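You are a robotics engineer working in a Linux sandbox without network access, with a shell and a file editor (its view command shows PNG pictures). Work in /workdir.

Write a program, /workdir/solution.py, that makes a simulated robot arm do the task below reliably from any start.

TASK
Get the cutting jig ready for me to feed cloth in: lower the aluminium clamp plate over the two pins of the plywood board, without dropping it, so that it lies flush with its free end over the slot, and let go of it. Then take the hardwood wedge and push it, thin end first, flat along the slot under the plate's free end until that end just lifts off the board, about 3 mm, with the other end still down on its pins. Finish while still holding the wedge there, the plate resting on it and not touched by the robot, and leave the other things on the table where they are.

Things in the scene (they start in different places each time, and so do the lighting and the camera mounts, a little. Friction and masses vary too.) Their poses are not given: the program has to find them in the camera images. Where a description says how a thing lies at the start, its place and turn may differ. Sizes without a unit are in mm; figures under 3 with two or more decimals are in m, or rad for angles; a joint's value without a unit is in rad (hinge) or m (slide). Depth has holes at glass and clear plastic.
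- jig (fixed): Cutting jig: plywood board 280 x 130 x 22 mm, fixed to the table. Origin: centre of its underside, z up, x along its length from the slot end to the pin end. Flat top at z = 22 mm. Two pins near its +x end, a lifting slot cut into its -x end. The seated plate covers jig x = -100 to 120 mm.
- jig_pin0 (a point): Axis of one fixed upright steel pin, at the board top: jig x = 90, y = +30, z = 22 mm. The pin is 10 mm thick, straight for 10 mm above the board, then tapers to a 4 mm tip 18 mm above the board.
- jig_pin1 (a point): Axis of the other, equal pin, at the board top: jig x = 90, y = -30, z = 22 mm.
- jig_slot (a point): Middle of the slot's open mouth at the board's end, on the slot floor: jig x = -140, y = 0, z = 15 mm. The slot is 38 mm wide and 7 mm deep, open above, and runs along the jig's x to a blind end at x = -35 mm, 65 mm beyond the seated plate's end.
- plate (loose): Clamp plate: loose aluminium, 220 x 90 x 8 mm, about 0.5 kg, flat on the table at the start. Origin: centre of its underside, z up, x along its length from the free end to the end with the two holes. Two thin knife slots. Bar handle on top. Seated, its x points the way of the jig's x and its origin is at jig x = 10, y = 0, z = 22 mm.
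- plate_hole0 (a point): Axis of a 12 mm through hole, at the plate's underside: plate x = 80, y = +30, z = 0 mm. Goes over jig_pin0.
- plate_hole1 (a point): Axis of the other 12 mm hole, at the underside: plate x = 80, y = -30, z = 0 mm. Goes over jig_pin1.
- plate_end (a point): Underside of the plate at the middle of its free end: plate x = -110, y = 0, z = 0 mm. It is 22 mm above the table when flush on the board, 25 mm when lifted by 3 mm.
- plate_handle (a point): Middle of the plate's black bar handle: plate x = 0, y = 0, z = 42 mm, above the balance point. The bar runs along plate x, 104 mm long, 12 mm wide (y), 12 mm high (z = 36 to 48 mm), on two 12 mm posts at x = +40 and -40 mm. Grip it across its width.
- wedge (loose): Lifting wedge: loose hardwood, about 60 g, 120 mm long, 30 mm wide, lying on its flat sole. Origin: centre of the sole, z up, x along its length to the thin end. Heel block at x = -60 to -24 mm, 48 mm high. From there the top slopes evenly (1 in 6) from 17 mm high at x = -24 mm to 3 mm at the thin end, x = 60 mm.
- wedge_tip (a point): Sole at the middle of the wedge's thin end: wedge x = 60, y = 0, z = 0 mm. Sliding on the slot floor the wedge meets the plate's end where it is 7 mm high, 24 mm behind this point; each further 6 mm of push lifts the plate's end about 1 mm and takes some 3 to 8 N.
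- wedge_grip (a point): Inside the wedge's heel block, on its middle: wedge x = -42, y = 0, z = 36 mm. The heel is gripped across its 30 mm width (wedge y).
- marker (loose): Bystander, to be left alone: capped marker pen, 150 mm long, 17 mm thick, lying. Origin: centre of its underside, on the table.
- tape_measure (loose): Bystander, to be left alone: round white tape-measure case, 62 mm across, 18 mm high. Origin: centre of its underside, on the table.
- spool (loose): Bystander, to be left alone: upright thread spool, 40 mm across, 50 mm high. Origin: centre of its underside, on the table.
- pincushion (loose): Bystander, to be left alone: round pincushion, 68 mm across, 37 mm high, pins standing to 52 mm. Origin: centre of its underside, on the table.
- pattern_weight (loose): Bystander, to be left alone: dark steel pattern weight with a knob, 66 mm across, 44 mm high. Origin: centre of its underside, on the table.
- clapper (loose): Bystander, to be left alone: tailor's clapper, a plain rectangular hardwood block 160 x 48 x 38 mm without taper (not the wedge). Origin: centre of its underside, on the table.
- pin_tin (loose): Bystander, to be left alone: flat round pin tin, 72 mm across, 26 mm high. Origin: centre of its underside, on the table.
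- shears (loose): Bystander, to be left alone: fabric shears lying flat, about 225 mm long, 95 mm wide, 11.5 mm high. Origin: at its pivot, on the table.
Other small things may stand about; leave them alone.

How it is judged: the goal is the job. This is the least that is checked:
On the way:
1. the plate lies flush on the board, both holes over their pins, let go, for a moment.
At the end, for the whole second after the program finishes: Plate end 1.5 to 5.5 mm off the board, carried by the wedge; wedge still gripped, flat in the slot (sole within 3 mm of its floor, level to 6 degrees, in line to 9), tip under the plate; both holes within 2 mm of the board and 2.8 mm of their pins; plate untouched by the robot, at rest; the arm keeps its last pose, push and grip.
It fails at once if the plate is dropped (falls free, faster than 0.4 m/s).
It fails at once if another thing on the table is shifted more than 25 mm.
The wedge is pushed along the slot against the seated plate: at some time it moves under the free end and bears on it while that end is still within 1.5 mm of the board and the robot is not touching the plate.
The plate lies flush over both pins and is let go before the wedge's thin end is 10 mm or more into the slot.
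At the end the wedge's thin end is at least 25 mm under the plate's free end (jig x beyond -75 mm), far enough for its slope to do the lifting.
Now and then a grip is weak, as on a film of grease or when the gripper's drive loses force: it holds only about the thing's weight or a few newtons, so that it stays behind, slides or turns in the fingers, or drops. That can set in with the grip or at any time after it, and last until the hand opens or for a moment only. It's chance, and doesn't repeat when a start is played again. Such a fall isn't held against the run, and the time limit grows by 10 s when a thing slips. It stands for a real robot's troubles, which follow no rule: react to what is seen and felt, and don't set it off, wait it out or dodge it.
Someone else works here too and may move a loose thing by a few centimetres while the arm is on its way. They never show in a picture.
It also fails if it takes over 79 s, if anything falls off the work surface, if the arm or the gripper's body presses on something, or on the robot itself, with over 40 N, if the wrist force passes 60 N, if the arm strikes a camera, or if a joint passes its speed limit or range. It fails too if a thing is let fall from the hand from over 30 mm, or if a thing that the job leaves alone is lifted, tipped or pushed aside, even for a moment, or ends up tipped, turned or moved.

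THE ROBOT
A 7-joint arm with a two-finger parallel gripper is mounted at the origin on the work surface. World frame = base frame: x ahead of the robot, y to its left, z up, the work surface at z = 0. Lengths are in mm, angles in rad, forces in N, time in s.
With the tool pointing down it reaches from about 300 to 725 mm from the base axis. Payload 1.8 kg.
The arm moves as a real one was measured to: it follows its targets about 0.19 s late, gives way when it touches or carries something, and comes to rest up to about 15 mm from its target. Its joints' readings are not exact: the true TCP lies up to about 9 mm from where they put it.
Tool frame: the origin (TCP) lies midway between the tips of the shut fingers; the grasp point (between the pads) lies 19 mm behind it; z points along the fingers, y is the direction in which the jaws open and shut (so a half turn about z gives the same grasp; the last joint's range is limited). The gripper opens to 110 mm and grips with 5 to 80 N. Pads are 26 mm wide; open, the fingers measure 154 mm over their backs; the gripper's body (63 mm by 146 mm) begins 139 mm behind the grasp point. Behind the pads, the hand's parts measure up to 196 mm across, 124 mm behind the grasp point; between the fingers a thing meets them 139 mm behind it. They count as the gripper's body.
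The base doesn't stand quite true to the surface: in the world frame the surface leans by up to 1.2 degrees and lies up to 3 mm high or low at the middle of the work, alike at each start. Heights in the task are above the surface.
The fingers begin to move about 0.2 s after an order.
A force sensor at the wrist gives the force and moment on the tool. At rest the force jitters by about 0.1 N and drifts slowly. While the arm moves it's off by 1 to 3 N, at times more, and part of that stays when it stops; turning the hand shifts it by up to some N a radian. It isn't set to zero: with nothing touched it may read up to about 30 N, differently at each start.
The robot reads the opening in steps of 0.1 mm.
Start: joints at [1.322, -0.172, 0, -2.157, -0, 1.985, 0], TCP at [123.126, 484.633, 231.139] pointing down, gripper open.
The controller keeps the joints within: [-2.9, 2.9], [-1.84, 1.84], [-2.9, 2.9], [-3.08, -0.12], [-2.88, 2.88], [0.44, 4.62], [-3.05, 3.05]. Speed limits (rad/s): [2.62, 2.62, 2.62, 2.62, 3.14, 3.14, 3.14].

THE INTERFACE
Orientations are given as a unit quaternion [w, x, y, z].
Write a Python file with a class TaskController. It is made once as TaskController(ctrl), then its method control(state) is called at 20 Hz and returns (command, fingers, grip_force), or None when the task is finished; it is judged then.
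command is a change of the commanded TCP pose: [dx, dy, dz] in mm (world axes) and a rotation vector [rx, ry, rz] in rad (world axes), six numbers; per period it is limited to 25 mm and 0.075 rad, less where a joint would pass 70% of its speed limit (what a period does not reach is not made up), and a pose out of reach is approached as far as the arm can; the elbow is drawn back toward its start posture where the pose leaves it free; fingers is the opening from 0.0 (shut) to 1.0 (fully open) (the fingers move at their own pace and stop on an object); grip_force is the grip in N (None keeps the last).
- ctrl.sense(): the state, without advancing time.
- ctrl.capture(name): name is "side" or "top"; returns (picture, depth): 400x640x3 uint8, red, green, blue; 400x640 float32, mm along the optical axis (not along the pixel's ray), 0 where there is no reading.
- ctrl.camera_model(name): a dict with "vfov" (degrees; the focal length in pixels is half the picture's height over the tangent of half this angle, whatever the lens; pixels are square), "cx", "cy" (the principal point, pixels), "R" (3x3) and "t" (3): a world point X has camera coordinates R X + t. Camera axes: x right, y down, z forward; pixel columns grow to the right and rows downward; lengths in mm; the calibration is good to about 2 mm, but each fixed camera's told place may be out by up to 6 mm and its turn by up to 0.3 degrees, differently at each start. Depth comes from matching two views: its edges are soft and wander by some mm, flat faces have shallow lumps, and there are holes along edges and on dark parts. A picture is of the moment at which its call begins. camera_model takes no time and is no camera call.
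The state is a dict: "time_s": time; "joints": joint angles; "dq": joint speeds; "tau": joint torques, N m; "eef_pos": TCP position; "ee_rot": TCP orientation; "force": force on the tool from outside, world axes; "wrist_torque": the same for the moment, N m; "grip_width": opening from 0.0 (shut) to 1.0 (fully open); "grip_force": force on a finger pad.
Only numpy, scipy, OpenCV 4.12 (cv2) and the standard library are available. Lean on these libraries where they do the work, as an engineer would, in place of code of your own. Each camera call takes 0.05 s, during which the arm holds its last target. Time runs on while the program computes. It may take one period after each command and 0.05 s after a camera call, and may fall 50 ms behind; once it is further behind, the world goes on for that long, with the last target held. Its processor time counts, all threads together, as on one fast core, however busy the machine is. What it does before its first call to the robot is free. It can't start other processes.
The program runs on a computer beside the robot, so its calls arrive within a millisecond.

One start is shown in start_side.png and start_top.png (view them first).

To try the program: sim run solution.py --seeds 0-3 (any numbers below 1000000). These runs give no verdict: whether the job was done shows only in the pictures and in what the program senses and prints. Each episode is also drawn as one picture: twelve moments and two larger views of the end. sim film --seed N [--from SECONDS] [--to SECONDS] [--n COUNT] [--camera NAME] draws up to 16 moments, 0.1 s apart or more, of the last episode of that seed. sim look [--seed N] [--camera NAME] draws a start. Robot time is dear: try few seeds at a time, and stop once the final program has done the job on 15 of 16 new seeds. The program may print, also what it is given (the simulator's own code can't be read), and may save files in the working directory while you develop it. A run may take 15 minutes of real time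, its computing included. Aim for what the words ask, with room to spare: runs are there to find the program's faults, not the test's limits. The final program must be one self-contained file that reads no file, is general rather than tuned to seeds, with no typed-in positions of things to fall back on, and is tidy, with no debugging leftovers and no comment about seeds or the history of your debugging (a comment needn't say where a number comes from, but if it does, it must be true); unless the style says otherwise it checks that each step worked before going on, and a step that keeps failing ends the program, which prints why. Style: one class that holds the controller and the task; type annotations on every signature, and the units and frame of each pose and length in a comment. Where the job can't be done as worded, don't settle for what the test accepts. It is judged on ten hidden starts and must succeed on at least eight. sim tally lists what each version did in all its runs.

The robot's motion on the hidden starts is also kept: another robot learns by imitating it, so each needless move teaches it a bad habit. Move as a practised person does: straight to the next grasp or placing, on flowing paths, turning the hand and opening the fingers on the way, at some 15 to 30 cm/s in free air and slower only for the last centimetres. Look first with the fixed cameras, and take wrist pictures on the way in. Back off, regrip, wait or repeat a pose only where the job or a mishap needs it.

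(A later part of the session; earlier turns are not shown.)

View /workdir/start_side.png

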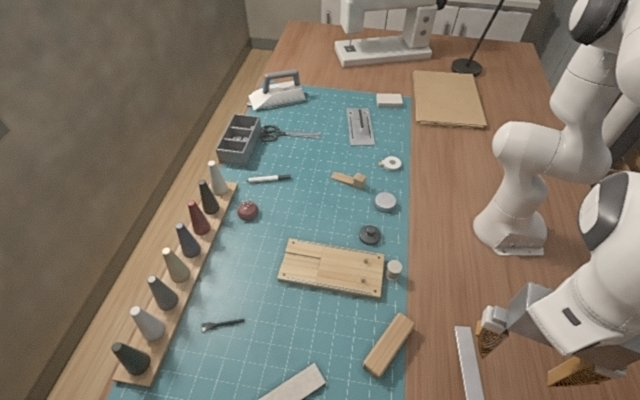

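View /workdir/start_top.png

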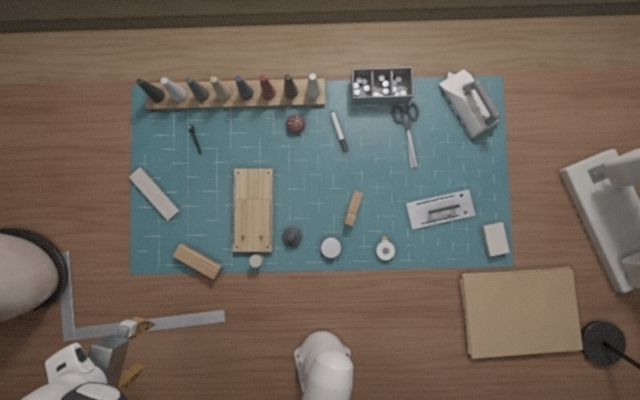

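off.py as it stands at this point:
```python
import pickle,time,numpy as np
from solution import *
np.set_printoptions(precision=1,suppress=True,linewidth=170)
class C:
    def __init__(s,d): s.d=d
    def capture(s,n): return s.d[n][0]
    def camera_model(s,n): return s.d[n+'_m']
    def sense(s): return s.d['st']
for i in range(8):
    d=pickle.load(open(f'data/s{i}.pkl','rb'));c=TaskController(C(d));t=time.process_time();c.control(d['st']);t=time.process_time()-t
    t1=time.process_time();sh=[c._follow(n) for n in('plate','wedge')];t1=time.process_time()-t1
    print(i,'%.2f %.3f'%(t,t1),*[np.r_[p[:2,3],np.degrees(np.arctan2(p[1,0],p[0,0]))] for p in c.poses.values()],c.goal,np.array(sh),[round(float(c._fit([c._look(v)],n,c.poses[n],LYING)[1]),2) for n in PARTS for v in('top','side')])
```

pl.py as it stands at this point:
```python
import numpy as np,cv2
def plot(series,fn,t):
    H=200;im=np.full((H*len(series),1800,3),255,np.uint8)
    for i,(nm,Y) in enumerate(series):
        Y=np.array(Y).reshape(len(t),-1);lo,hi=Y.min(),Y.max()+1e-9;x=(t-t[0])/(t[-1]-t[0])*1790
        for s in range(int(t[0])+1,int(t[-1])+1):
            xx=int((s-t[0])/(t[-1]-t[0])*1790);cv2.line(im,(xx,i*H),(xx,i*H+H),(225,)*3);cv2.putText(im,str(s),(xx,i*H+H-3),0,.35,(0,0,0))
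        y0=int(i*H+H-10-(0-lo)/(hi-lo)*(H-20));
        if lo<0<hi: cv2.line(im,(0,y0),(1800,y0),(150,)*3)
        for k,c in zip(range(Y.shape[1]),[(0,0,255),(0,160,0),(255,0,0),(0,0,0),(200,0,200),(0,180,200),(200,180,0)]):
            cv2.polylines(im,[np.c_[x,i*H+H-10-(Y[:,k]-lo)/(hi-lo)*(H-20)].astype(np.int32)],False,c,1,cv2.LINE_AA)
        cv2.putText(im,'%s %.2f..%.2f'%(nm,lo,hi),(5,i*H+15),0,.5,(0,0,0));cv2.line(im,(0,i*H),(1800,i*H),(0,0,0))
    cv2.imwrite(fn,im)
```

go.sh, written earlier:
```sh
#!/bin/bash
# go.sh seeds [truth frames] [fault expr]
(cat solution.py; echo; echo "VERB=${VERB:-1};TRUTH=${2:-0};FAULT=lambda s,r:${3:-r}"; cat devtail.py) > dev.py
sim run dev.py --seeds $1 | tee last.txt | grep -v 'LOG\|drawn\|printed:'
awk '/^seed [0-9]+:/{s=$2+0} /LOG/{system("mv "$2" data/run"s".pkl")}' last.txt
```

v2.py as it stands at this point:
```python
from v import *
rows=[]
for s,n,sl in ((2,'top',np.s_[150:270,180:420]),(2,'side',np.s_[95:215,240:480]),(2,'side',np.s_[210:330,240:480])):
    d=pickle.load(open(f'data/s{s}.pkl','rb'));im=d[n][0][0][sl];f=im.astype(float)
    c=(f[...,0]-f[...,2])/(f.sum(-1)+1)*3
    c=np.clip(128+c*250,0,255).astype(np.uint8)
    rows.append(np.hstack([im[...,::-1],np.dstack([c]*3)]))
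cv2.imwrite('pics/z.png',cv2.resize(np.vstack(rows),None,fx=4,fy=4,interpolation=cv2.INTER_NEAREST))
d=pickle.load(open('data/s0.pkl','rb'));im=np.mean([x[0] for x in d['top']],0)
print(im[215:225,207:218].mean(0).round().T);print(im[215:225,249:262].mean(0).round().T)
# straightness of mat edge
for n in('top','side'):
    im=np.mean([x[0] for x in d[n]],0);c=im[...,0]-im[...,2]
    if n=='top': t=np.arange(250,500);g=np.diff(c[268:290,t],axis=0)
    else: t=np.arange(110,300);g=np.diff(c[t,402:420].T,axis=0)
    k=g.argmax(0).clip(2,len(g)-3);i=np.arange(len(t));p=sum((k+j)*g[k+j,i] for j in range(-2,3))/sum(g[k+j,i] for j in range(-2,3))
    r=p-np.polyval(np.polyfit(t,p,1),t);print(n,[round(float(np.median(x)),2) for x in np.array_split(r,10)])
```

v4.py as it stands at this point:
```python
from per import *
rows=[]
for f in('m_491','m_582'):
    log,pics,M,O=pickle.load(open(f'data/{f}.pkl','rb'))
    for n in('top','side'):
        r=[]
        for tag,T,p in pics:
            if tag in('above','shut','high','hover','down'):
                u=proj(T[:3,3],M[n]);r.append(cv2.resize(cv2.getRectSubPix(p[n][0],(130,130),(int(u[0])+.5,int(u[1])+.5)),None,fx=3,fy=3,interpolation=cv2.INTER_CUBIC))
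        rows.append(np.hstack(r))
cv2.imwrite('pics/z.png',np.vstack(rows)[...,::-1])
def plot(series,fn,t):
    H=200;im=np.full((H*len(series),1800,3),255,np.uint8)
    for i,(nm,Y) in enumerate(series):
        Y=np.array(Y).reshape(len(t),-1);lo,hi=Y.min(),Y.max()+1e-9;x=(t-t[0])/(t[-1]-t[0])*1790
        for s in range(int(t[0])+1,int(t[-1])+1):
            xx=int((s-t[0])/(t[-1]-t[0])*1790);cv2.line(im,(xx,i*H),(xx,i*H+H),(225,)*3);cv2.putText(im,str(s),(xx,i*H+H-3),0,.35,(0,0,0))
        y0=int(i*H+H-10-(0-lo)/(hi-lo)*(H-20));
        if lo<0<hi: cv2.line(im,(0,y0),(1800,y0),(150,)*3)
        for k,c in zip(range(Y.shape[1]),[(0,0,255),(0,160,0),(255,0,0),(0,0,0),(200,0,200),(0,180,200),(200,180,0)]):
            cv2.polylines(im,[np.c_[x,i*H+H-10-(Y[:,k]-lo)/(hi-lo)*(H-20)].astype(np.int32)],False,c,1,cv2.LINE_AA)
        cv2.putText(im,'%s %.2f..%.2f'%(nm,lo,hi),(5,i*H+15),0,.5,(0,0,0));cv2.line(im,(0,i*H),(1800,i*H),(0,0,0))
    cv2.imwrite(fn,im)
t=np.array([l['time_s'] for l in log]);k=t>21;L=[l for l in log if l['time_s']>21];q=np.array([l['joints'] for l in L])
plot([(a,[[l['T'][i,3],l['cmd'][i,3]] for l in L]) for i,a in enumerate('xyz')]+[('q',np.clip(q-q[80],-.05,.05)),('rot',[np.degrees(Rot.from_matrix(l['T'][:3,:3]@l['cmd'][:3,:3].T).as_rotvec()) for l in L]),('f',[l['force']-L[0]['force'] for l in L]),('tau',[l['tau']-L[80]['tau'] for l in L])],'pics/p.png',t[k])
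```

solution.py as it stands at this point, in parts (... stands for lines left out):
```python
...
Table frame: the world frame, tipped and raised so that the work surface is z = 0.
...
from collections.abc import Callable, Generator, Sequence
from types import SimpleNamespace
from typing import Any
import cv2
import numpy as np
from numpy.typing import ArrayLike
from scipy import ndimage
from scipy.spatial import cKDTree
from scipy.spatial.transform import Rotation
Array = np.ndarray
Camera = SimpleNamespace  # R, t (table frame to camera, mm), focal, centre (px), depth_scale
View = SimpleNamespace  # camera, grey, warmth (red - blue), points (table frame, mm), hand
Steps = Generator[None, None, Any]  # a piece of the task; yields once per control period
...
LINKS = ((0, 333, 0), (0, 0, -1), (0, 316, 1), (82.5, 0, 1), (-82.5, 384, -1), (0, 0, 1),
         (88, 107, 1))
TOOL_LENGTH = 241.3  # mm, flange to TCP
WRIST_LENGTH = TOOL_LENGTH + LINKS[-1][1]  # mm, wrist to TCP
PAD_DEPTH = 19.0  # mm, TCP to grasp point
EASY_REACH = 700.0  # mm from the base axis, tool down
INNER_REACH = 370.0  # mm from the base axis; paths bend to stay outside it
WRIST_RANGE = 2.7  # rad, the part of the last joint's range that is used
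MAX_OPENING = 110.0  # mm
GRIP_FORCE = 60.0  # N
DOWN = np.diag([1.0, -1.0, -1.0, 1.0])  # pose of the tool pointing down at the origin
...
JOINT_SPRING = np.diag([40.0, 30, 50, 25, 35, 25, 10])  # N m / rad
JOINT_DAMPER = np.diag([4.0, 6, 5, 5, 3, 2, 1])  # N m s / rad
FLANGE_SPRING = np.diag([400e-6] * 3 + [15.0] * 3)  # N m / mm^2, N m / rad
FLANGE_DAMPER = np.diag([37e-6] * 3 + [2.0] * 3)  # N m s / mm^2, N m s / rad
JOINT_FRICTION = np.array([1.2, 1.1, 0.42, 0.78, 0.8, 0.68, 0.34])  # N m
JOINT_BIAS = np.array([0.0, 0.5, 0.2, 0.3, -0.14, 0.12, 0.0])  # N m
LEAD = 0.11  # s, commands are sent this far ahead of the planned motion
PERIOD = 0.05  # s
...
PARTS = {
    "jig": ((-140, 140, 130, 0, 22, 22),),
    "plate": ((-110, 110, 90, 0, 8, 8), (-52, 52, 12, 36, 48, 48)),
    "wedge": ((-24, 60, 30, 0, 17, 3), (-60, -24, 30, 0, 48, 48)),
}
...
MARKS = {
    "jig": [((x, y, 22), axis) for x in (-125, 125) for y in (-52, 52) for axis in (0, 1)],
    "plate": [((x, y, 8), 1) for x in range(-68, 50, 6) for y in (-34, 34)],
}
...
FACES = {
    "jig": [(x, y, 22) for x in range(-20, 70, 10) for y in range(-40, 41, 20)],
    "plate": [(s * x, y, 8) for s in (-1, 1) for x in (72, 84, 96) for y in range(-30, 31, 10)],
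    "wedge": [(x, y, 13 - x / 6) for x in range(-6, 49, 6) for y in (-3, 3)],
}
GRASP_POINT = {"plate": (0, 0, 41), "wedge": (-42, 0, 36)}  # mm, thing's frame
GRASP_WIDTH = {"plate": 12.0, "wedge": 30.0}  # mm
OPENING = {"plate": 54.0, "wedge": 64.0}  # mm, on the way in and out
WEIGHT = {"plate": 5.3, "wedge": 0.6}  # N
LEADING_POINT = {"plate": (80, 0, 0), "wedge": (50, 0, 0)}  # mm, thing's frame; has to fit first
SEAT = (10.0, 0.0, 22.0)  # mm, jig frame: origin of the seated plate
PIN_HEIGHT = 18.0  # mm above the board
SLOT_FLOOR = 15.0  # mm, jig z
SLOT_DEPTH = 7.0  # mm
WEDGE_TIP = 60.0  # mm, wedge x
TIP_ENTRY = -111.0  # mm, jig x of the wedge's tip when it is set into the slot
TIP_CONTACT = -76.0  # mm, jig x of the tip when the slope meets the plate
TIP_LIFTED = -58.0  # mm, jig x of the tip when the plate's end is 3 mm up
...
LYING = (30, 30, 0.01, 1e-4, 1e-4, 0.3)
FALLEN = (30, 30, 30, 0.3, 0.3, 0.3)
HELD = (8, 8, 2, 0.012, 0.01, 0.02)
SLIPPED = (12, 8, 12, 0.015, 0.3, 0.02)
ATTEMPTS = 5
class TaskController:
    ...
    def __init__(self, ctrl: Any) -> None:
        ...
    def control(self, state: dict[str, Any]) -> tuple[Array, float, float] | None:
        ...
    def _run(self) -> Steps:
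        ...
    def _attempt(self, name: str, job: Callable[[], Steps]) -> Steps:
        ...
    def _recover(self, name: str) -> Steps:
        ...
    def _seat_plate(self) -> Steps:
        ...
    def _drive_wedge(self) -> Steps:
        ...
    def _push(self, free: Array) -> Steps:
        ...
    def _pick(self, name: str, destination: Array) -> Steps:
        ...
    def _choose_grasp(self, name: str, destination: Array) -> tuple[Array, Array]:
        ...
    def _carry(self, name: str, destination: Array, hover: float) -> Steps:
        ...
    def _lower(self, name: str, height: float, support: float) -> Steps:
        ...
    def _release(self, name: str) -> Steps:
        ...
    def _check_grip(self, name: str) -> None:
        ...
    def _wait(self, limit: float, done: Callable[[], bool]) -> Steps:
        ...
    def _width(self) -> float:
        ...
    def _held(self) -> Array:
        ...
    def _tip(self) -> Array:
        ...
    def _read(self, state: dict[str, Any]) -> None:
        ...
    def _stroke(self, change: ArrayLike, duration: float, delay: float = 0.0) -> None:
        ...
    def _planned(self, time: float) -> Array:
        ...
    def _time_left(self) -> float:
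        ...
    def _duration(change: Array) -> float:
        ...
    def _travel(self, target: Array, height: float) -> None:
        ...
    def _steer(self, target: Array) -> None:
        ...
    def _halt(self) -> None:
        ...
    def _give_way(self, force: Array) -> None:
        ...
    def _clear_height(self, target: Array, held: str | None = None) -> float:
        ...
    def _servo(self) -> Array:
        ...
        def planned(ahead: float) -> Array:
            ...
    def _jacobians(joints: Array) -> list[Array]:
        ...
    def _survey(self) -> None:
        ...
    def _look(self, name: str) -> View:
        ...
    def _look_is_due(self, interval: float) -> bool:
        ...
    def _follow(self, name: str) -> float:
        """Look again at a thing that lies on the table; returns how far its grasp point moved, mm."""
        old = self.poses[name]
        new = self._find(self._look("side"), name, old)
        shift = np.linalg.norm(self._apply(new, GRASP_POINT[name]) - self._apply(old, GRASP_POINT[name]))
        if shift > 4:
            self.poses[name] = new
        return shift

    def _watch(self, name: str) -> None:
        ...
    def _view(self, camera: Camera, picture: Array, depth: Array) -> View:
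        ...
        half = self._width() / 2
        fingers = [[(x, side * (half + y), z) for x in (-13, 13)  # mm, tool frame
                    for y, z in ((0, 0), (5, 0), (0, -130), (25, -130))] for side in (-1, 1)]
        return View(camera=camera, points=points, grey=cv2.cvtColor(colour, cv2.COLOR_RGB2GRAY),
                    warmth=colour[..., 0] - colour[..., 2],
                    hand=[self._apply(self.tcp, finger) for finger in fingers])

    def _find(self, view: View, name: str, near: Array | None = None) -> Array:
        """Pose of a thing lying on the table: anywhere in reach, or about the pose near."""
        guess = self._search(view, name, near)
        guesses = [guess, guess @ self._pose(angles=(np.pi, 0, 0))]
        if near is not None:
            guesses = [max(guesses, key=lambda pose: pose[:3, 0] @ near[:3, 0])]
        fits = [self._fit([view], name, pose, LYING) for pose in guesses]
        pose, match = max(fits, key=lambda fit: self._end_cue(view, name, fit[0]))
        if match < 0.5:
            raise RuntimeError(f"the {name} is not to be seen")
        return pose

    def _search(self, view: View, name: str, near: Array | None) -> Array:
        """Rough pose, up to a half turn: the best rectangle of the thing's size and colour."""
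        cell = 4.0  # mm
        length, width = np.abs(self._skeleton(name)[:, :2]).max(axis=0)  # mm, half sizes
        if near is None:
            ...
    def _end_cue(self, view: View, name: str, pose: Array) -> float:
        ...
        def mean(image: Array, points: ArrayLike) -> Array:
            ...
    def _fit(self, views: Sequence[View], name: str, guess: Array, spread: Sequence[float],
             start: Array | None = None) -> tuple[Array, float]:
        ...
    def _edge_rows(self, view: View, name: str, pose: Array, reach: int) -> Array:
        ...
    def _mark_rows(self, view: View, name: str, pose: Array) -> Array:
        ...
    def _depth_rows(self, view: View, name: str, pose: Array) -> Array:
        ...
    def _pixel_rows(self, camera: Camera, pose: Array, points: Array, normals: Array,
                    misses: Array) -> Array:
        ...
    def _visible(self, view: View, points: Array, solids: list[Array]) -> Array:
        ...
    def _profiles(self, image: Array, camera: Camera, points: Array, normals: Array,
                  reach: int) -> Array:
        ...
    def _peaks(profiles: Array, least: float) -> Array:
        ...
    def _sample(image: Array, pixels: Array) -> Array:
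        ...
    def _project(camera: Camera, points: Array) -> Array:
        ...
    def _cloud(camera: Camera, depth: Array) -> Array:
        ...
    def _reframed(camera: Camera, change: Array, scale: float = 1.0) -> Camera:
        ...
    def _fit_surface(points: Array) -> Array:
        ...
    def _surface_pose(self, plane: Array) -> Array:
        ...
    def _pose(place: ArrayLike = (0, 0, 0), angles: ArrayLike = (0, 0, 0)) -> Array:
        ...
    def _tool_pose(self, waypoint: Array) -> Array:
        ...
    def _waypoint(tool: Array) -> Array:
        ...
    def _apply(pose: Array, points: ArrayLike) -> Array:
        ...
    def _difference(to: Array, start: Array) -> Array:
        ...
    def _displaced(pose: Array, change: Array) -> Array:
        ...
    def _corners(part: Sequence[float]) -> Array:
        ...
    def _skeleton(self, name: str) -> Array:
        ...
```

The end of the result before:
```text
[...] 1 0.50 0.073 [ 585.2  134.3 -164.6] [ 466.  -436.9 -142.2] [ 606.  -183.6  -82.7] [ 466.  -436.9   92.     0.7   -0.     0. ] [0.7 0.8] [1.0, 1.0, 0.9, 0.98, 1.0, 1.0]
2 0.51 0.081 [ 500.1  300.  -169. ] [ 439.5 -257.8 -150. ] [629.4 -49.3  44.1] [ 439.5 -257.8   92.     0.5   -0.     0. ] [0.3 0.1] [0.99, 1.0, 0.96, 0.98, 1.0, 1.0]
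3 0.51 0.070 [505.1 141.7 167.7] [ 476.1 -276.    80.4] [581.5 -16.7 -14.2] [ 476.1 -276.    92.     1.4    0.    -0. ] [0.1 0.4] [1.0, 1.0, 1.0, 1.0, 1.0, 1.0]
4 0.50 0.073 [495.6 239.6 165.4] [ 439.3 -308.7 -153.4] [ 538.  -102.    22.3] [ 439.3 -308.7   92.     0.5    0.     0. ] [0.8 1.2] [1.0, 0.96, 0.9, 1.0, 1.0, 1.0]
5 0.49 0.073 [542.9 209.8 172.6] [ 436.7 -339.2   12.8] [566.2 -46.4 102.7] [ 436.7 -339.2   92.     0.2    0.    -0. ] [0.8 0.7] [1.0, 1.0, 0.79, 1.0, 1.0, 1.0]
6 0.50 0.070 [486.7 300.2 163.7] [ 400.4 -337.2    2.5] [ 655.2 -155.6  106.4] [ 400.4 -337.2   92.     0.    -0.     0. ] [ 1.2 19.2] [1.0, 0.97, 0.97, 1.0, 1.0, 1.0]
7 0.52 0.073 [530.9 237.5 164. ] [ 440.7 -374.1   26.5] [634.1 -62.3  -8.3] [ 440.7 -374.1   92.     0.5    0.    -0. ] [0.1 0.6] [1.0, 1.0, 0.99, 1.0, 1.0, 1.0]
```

```bash
cd /workdir; cat > ed.py <<'E'
import re
class Ed:
    def __enter__(s): s.t=open('solution.py').read();return s
    def __exit__(s,e,*a):
        if e is None: open('solution.py','w').write(s.t)
    def sub(s,a,b): assert s.t.count(a)==1,(s.t.count(a),a);s.t=s.t.replace(a,b)
    def meth(s,n,b):
        m=re.search(r'    def %s\(.*?\n(?=\n    (def |@|# ---)|\Z)'%n,s.t,re.S);s.t=s.t[:m.start()]+b.lstrip('\n')+s.t[m.end():]
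E
python3 - <<'E'
from ed import Ed
with Ed() as e:
    e.meth('_find','''
    def _find(self, view: View, name: str, near: Array | None = None) -> Array:
        """Pose of a thing at rest: anywhere in reach, or a little moved from the pose near."""
        guesses = [self._search(view, name, near, np.pi / 2 if near is None else 0.9)]
        if near is None:
            guesses.append(guesses[0] @ self._pose(angles=(np.pi, 0, 0)))
        fits = [self._fit([view], name, pose, LYING) for pose in guesses]
        pose, match = max(fits, key=lambda fit: self._end_cue(view, name, fit[0]))
        if match < 0.5:
            raise RuntimeError(f"the {name} is not to be seen")
        return pose
''')
    e.meth('_search','''
    def _search(self, view: View, name: str, near: Array | None, turn: float) -> Array:
        """Rough pose: the patch of the thing's shape and colour, turned at most turn rad from near."""
        cell = 4.0  # mm
        radius = np.linalg.norm(self._skeleton(name), axis=1).max() + 40  # mm
        if near is None:
            x, y = np.mgrid[100:900:cell, -700:700:cell]  # mm, table frame: the arm's reach
            near, sight = np.eye(4), np.array([0, 0, 1.0])
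        else:
            span = radius + 60
            x, y = np.mgrid[-span:span:cell, -span:span:cell] + near[:2, 3, None, None]
            sight = -view.camera.R.T @ view.camera.t - near[:3, 3]
        level = PARTS[name][0][4]  # mm, thing's z: the plane onto which the picture is laid out
        pixels = self._project(view.camera, np.dstack([x, y, np.full_like(x, near[2, 3] + level)]))
        tint = self._sample(view.warmth, pixels) / (
            cv2.GaussianBlur(self._sample(view.grey, pixels), (0, 0), 1.3) + 5)
        height = self._sample(view.points, pixels)[..., 2] - near[2, 3]
        alike = {"jig": (tint > 0.05) & (height > 10) & (height < 35),
                 "plate": (tint > -0.12) & (tint < 0.16),
                 "wedge": tint > 0.12}[name]
        alike = np.where(height > 65, 0.3, alike).astype(np.float32)
        size, found = int(radius / cell), []
        for yaw in np.arange(-turn, turn, 0.1):
            pose = self._pose(angles=(yaw, 0, 0)) @ near
            body = np.zeros((2 * size + 1, 2 * size + 1), np.float32)
            for part in PARTS[name]:
                corners = self._corners(part) @ pose[:3, :3].T
                flat = corners[:, :2] - (corners[:, 2:] - level) * sight[:2] / sight[2]
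                outline = cv2.convexHull(np.int32(16 * (flat[:, ::-1] / cell + size)))
                cv2.fillConvexPoly(body, outline, 1.0, shift=4)
            rim = cv2.dilate(body, np.ones((5, 5))) - body
            score = cv2.filter2D(alike, -1, body / body.sum() - rim / rim.sum())
            best = np.unravel_index(score.argmax(), score.shape)
            pose[:2, 3] = x[best], y[best]
            found.append((score[best], pose))
        return max(found, key=lambda item: item[0])[1]
''')
E
python3 off.py && ./go.sh 0-2 8
```

```text
0 0.46 0.047 [ 487.2  254.3 -177.8] [ 468.1 -327.2 -140.2] [ 512.1 -108.9  110.4] [ 468.1 -327.2   92.     0.7   -0.    -0. ] [0.8 0.6] [1.0, 1.0, 0.84, 0.94, 1.0, 1.0]
1 0.39 0.049 [ 585.2  134.3 -164.6] [ 465.9 -436.9 -142.2] [ 606.  -183.6  -82.8] [ 465.9 -436.9   92.     0.7   -0.     0. ] [0.7 0.7] [1.0, 1.0, 0.91, 0.98, 1.0, 1.0]
2 0.39 0.044 [ 500.2  300.  -169. ] [ 439.4 -257.8 -150. ] [629.5 -49.3  44. ] [ 439.4 -257.8   92.     0.5   -0.     0. ] [0.3 0.1] [0.96, 1.0, 0.96, 0.98, 1.0, 1.0]
3 0.40 0.046 [505.1 141.7 167.7] [ 476.1 -276.    80.4] [581.5 -16.7 -14.2] [ 476.1 -276.    92.     1.4    0.    -0. ] [0.1 0.4] [1.0, 1.0, 1.0, 1.0, 1.0, 1.0]
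4 0.40 0.048 [495.6 239.6 165.4] [ 439.3 -308.7 -153.4] [ 538.  -102.    22.3] [ 439.3 -308.7   92.     0.5    0.     0. ] [0.7 1.5] [1.0, 0.96, 0.89, 1.0, 1.0, 1.0]
5 0.40 0.045 [542.9 209.8 172.5] [ 436.7 -339.2   12.8] [566.2 -46.4 102.8] [ 436.7 -339.2   92.     0.2    0.    -0. ] [0.8 0.9] [1.0, 1.0, 0.8, 1.0, 1.0, 1.0]
6 0.40 0.048 [486.7 300.2 163.7] [ 400.4 -337.2    2.5] [ 650.  -137.2  105.8] [ 400.4 -337.2   92.     0.    -0.     0. ] [1.1 0.9] [1.0, 0.98, 0.98, 1.0, 1.0, 1.0]
7 0.39 0.048 [530.9 237.5 164. ] [ 440.7 -374.1   26.5] [634.  -62.3  -8.4] [ 440.7 -374.1   92.     0.5    0.     0. ] [0.1 0.4] [1.0, 1.0, 0.98, 1.0, 1.0, 1.0]
seed 0: ran (4.38 s, 0.53 s of it while the program computed)
  peaks (forces smoothed over 0.04 s; joint_speed as a share of its limit): {'wrist_N': 4.46, 'joint_speed': 0.32}
    2.5 s, plate, attempt 1: the plate is not to be seen
    Stopped: no recovery
seed 1: ran (14.65 s, 0.55 s of it while the program computed)
  peaks (forces smoothed over 0.04 s; joint_speed as a share of its limit): {'wrist_N': 7.39, 'joint_speed': 0.44}
      5.69 picked plate [265.8 519.3   0.   22.6  -0.    0. ] kin [265.8 519.3   0.   22.6  -0.    0. ] w 9.2
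      10.19 hover plate [10.8 -0.4 47.1 -0.3 -0.2  0.1] kin [ 4.3  4.  48.2 -0.7  0.2 -0.1] w 9.2
      11.49 down plate [ 9.   0.5 20.8 -0.   0.1  0.1] kin [ 2.4  4.8 21.9 -0.5  0.4 -0.1] w 9.2
      11.49 release plate [ 8.8  1.4 21.3 -0.6  0.3 -0.4] kin [ 2.4  4.8 21.9 -0.5  0.4 -0.1] w 9.2
    12.7 s, wedge, attempt 1: the wedge is not to be seen
    Stopped: no recovery
seed 2: ran (14.69 s, 0.49 s of it while the program computed)
  peaks (forces smoothed over 0.04 s; joint_speed as a share of its limit): {'wrist_N': 7.89, 'joint_speed': 0.34}; upsets: ['plate was moved 19 mm at 2.9 s']
      4.89 picked plate [150.9 548.6  -0.   19.9  -0.   -0. ] kin [150.9 548.6  -0.   19.9  -0.   -0. ] w 9.2
      9.04 hover plate [10.6  0.2 54.1 -0.6  0.1  0.1] kin [ 4.7  0.5 55.5 -0.5 -0.  -0.4] w 9.2
      10.34 down plate [10.4  1.1 20.4  0.  -0.1  0.3] kin [ 4.5  1.4 21.9  0.1 -0.1 -0.2] w 9.2
      10.34 release plate [ 9.5  1.5 21.   0.1  0.1 -0.6] kin [ 4.5  1.4 21.9  0.1 -0.1 -0.2] w 9.2
    12.8 s, wedge, attempt 1: the wedge is not to be seen
    Stopped: no recovery
3 run
```

```bash
cd /workdir; python3 - <<'E'
from ed import Ed
with Ed() as e:
    e.sub('''        old = self.poses[name]
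        new = self._find(self._look("side"), name, old)
''','''        old, view = self.poses[name], self._look("side")
        if self._visible(view, self._apply(old, self._skeleton(name)), []).mean() < 0.6:
            return 0.0
        new = self._find(view, name, old)
''')
E
cat > show.py <<'E'
import sys,pickle,numpy as np,cv2
from solution import *
from pl import plot
np.set_printoptions(precision=1,suppress=True,linewidth=170)
def load(seed):
    d=pickle.load(open(f'data/run{seed}.pkl','rb'));c=TaskController(None);c.cameras=d['cams'];c.table=d['table'];c.poses=d['poses'];return d,c
def vw(c,s): c.state=s['st'];c.tcp=s['tcp'];return c._view(c.cameras[s['n']],*s['im'])
def rel(c,T):
    T=np.linalg.inv(c.poses['jig'])@T;return np.r_[T[:3,3],Rotation.from_matrix(T[:3,:3]).as_euler('ZYX',degrees=True)]
def tiles(seed,t0,t1,n=15):
    d,c=load(seed);S=[s for s in d['shots'][2:] if t0<=s['t']<=t1];S=[S[i] for i in np.unique(np.linspace(0,len(S)-1,n).round().astype(int))];o=[]
    for s in S:
        cam=c.cameras[s['n']];f=s['fits'];u=c._project(cam,(f[-1][4][0] if f else s['tcp'])[:3,3]).round()-45
        M=np.array([[4,0,-4*u[0]],[0,4,-4*u[1]]]);im=cv2.warpAffine(s['im'][0],M,(360,360),flags=cv2.INTER_CUBIC);im=cv2.convertScaleAbs(im,alpha=130/im.mean())
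        for name,_,_,_,(T,m) in f[-1:]:
            for p in PARTS[name]: cv2.polylines(im,[cv2.convexHull(np.int32((c._project(cam,c._apply(T,c._corners(p)))-u)*64))],True,(255,0,0),1,cv2.LINE_AA,4)
            cv2.putText(im,'%.2f %s'%(m,rel(c,T)),(2,350),0,.36,(255,255,0))
        cv2.putText(im,'%s: %.1f'%(seed,s['t']),(2,15),0,.5,(255,255,0));o.append(im)
    return o
def save(o):
    o=o+[0*o[0]]*(-len(o)%5);cv2.imwrite('pics/z.png',np.vstack([np.hstack(o[i:i+5]) for i in range(0,len(o),5)])[...,::-1])
if __name__=='__main__':
    seed,t0,t1=sys.argv[1],float(sys.argv[2]),float(sys.argv[3]);save(tiles(seed,t0,t1));d,c=load(seed);L=[l for l in d['log'] if t0<=l['time_s']<=t1];R=c.poses['jig'][:3,:3];t=np.array([l['time_s'] for l in L]);P=np.array([l['tcp'][:3,3] for l in L])
    plot([('v',np.gradient(P,t,axis=0)@R),('z',P[:,2]),('err',[(l['tcp'][:3,3]-l['ref'][:3])@R for l in L]),('roterr',[np.degrees(c._waypoint(l['tcp'])-l['ref'])[3:].clip(-5,5) for l in L]),('F',[(l['force']-L[0]['force'])@R for l in L]),('M',[(l['wrist_torque']-L[0]['wrist_torque'])@R for l in L]),('grip',[(l['grip_width']*110,l['grip_force']) for l in L])],'pics/p.png',t)
E
./go.sh 0-2 8; python3 show.py 1 9 40
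```

View /workdir/pics/z.png

View /workdir/pics/p.png

```text
seed 0: stopped at 21.87 s: the program stopped with an error, or used up its computing time (21.87 s, 0.47 s of it while the program computed)
  peaks (forces smoothed over 0.04 s; joint_speed as a share of its limit): {'wrist_N': 8.17, 'joint_speed': 0.33}
    Traceback (most recent call last):
      File "/workdir/dev.py", line 799, in control
        _pk.dump(dict(log=s.log,shots=s.shots,ev=s.ev,poses=s.poses,cams=s.cameras,table=s.table,extra=s.extra),open(f,'wb'))
        ~~~~~~~~^^^^^^^^^^^^^^^^^^^^^^^^^^^^^^^^^^^^^^^^^^^^^^^^^^^^^^^^^^^^^^^^^^^^^^^^^^^^^^^^^^^^^^^^^^^^^^^^^^^^^^^^^^^^^
    OSError: [Errno 27] File too large
      5.22 picked plate [ 41.3 580.3   0.   37.6  -0.    0. ] kin [ 41.3 580.3   0.   37.6  -0.    0. ] w 9.2
      9.78 hover plate [10.6  1.3 46.2 -0.5  0.  -0.1] kin [ 5.9 -0.2 47.1 -0.9  0.4 -0.6] w 9.2
      11.07 down plate [ 9.4  1.4 20.4  0.   0.1  0.2] kin [ 4.7 -0.1 21.2 -0.4  0.4 -0.3] w 9.2
      11.07 release plate [ 9.2  0.9 20.7 -0.5  0.4 -0.9] kin [ 4.7 -0.1 21.2 -0.4  0.4 -0.3] w 9.2
      14.88 picked wedge [-10.9 364.    0.  -71.9   0.    0. ] kin [-10.9 364.    0.  -71.9   0.    0. ] w 27.7
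      17.68 hover wedge [-171.4   -0.3   31.4    0.5    0.     0. ] kin [-182.7    2.4   32.9    0.8   -0.1    0. ] w 27.7
      18.48 down wedge [-172.5    0.6   14.5   -0.    -0.     0.1] kin [-183.7    3.4   15.9    0.3   -0.1    0.1] w 27.7
      21.27 pushed [-122.9    0.8   15.2   -0.5    0.4   -0.1] kin [-123.9    3.2   15.8    0.2    0.3   -0. ] w 27.7
    Done: the plate is on its pins and its free end rests on the wedge.
seed 1: stopped at 23.17 s: the program stopped with an error, or used up its computing time (23.17 s, 0.47 s of it while the program computed)
  peaks (forces smoothed over 0.04 s; joint_speed as a share of its limit): {'wrist_N': 7.4, 'joint_speed': 0.64}
    Traceback (most recent call last):
      File "/workdir/dev.py", line 799, in control
        _pk.dump(dict(log=s.log,shots=s.shots,ev=s.ev,poses=s.poses,cams=s.cameras,table=s.table,extra=s.extra),open(f,'wb'))
        ~~~~~~~~^^^^^^^^^^^^^^^^^^^^^^^^^^^^^^^^^^^^^^^^^^^^^^^^^^^^^^^^^^^^^^^^^^^^^^^^^^^^^^^^^^^^^^^^^^^^^^^^^^^^^^^^^^^^^
    OSError: [Errno 27] File too large
      5.67 picked plate [265.8 519.3   0.   22.6  -0.    0. ] kin [265.8 519.3   0.   22.6  -0.    0. ] w 9.2
      10.18 hover plate [10.8 -0.6 47.3 -0.2 -0.2 -0.1] kin [ 4.7  4.  48.1 -0.7  0.2 -0.2] w 9.2
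      11.32 down plate [ 9.   0.2 21.1 -0.   0.1  0.1] kin [ 2.9  4.8 21.9 -0.5  0.5 -0. ] w 9.2
      11.32 release plate [ 9.1  1.3 21.5 -0.9  0.4 -0.3] kin [ 2.9  4.8 21.9 -0.5  0.5 -0. ] w 9.2
      15.22 picked wedge [ 63.8 312.1   0.   81.9  -0.   -0. ] kin [ 63.8 312.1   0.   81.9  -0.   -0. ] w 27.8
      20.38 hover wedge [-173.8    0.2   29.6    0.1   -0.1   -0.1] kin [-174.6    3.5   30.6   -0.6    0.    -0.1] w 27.8
      20.73 down wedge [-172.2    2.1   28.5    0.    -0.1   -0. ] kin [-173.     5.3   29.5   -0.7   -0.    -0.1] w 27.8
      22.57 pushed [-119.4    3.8   30.1   -0.2    0.    -0.2] kin [-133.7    5.8   30.8   -0.7    0.1   -0.1] w 27.8
    Done: the plate is on its pins and its free end rests on the wedge.
seed 2: ran (5.6 s, 0.55 s of it while the program computed)
  peaks (forces smoothed over 0.04 s; joint_speed as a share of its limit): {'wrist_N': 4.31, 'joint_speed': 0.3}; upsets: ['plate was moved 19 mm at 2.9 s']
    3.6 s, plate, attempt 1: it moved as the hand came down
    Stopped: no recovery
3 run
Traceback (most recent call last):
  File "/workdir/show.py", line 23, in <module>
    seed,t0,t1=sys.argv[1],float(sys.argv[2]),float(sys.argv[3]);save(tiles(seed,t0,t1));d,c=load(seed);L=[l for l in d['log'] if t0<=l['time_s']<=t1];R=c.poses['jig'][:3,:3];t=np.array([l['time_s'] for l in L]);P=np.array([l['tcp'][:3,3] for l in L])
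                                                                      ~~~~~^^^^^^^^^^^^
  File "/workdir/show.py", line 11, in tiles
    d,c=load(seed);S=[s for s in d['shots'][2:] if t0<=s['t']<=t1];S=[S[i] for i in np.unique(np.linspace(0,len(S)-1,n).round().astype(int))];o=[]
        ~~~~^^^^^^
  File "/workdir/show.py", line 6, in load
    d=pickle.load(open(f'data/run{seed}.pkl','rb'));c=TaskController(None);c.cameras=d['cams'];c.table=d['table'];c.poses=d['poses'];return d,c
_pickle.UnpicklingError: pickle data was truncated
```

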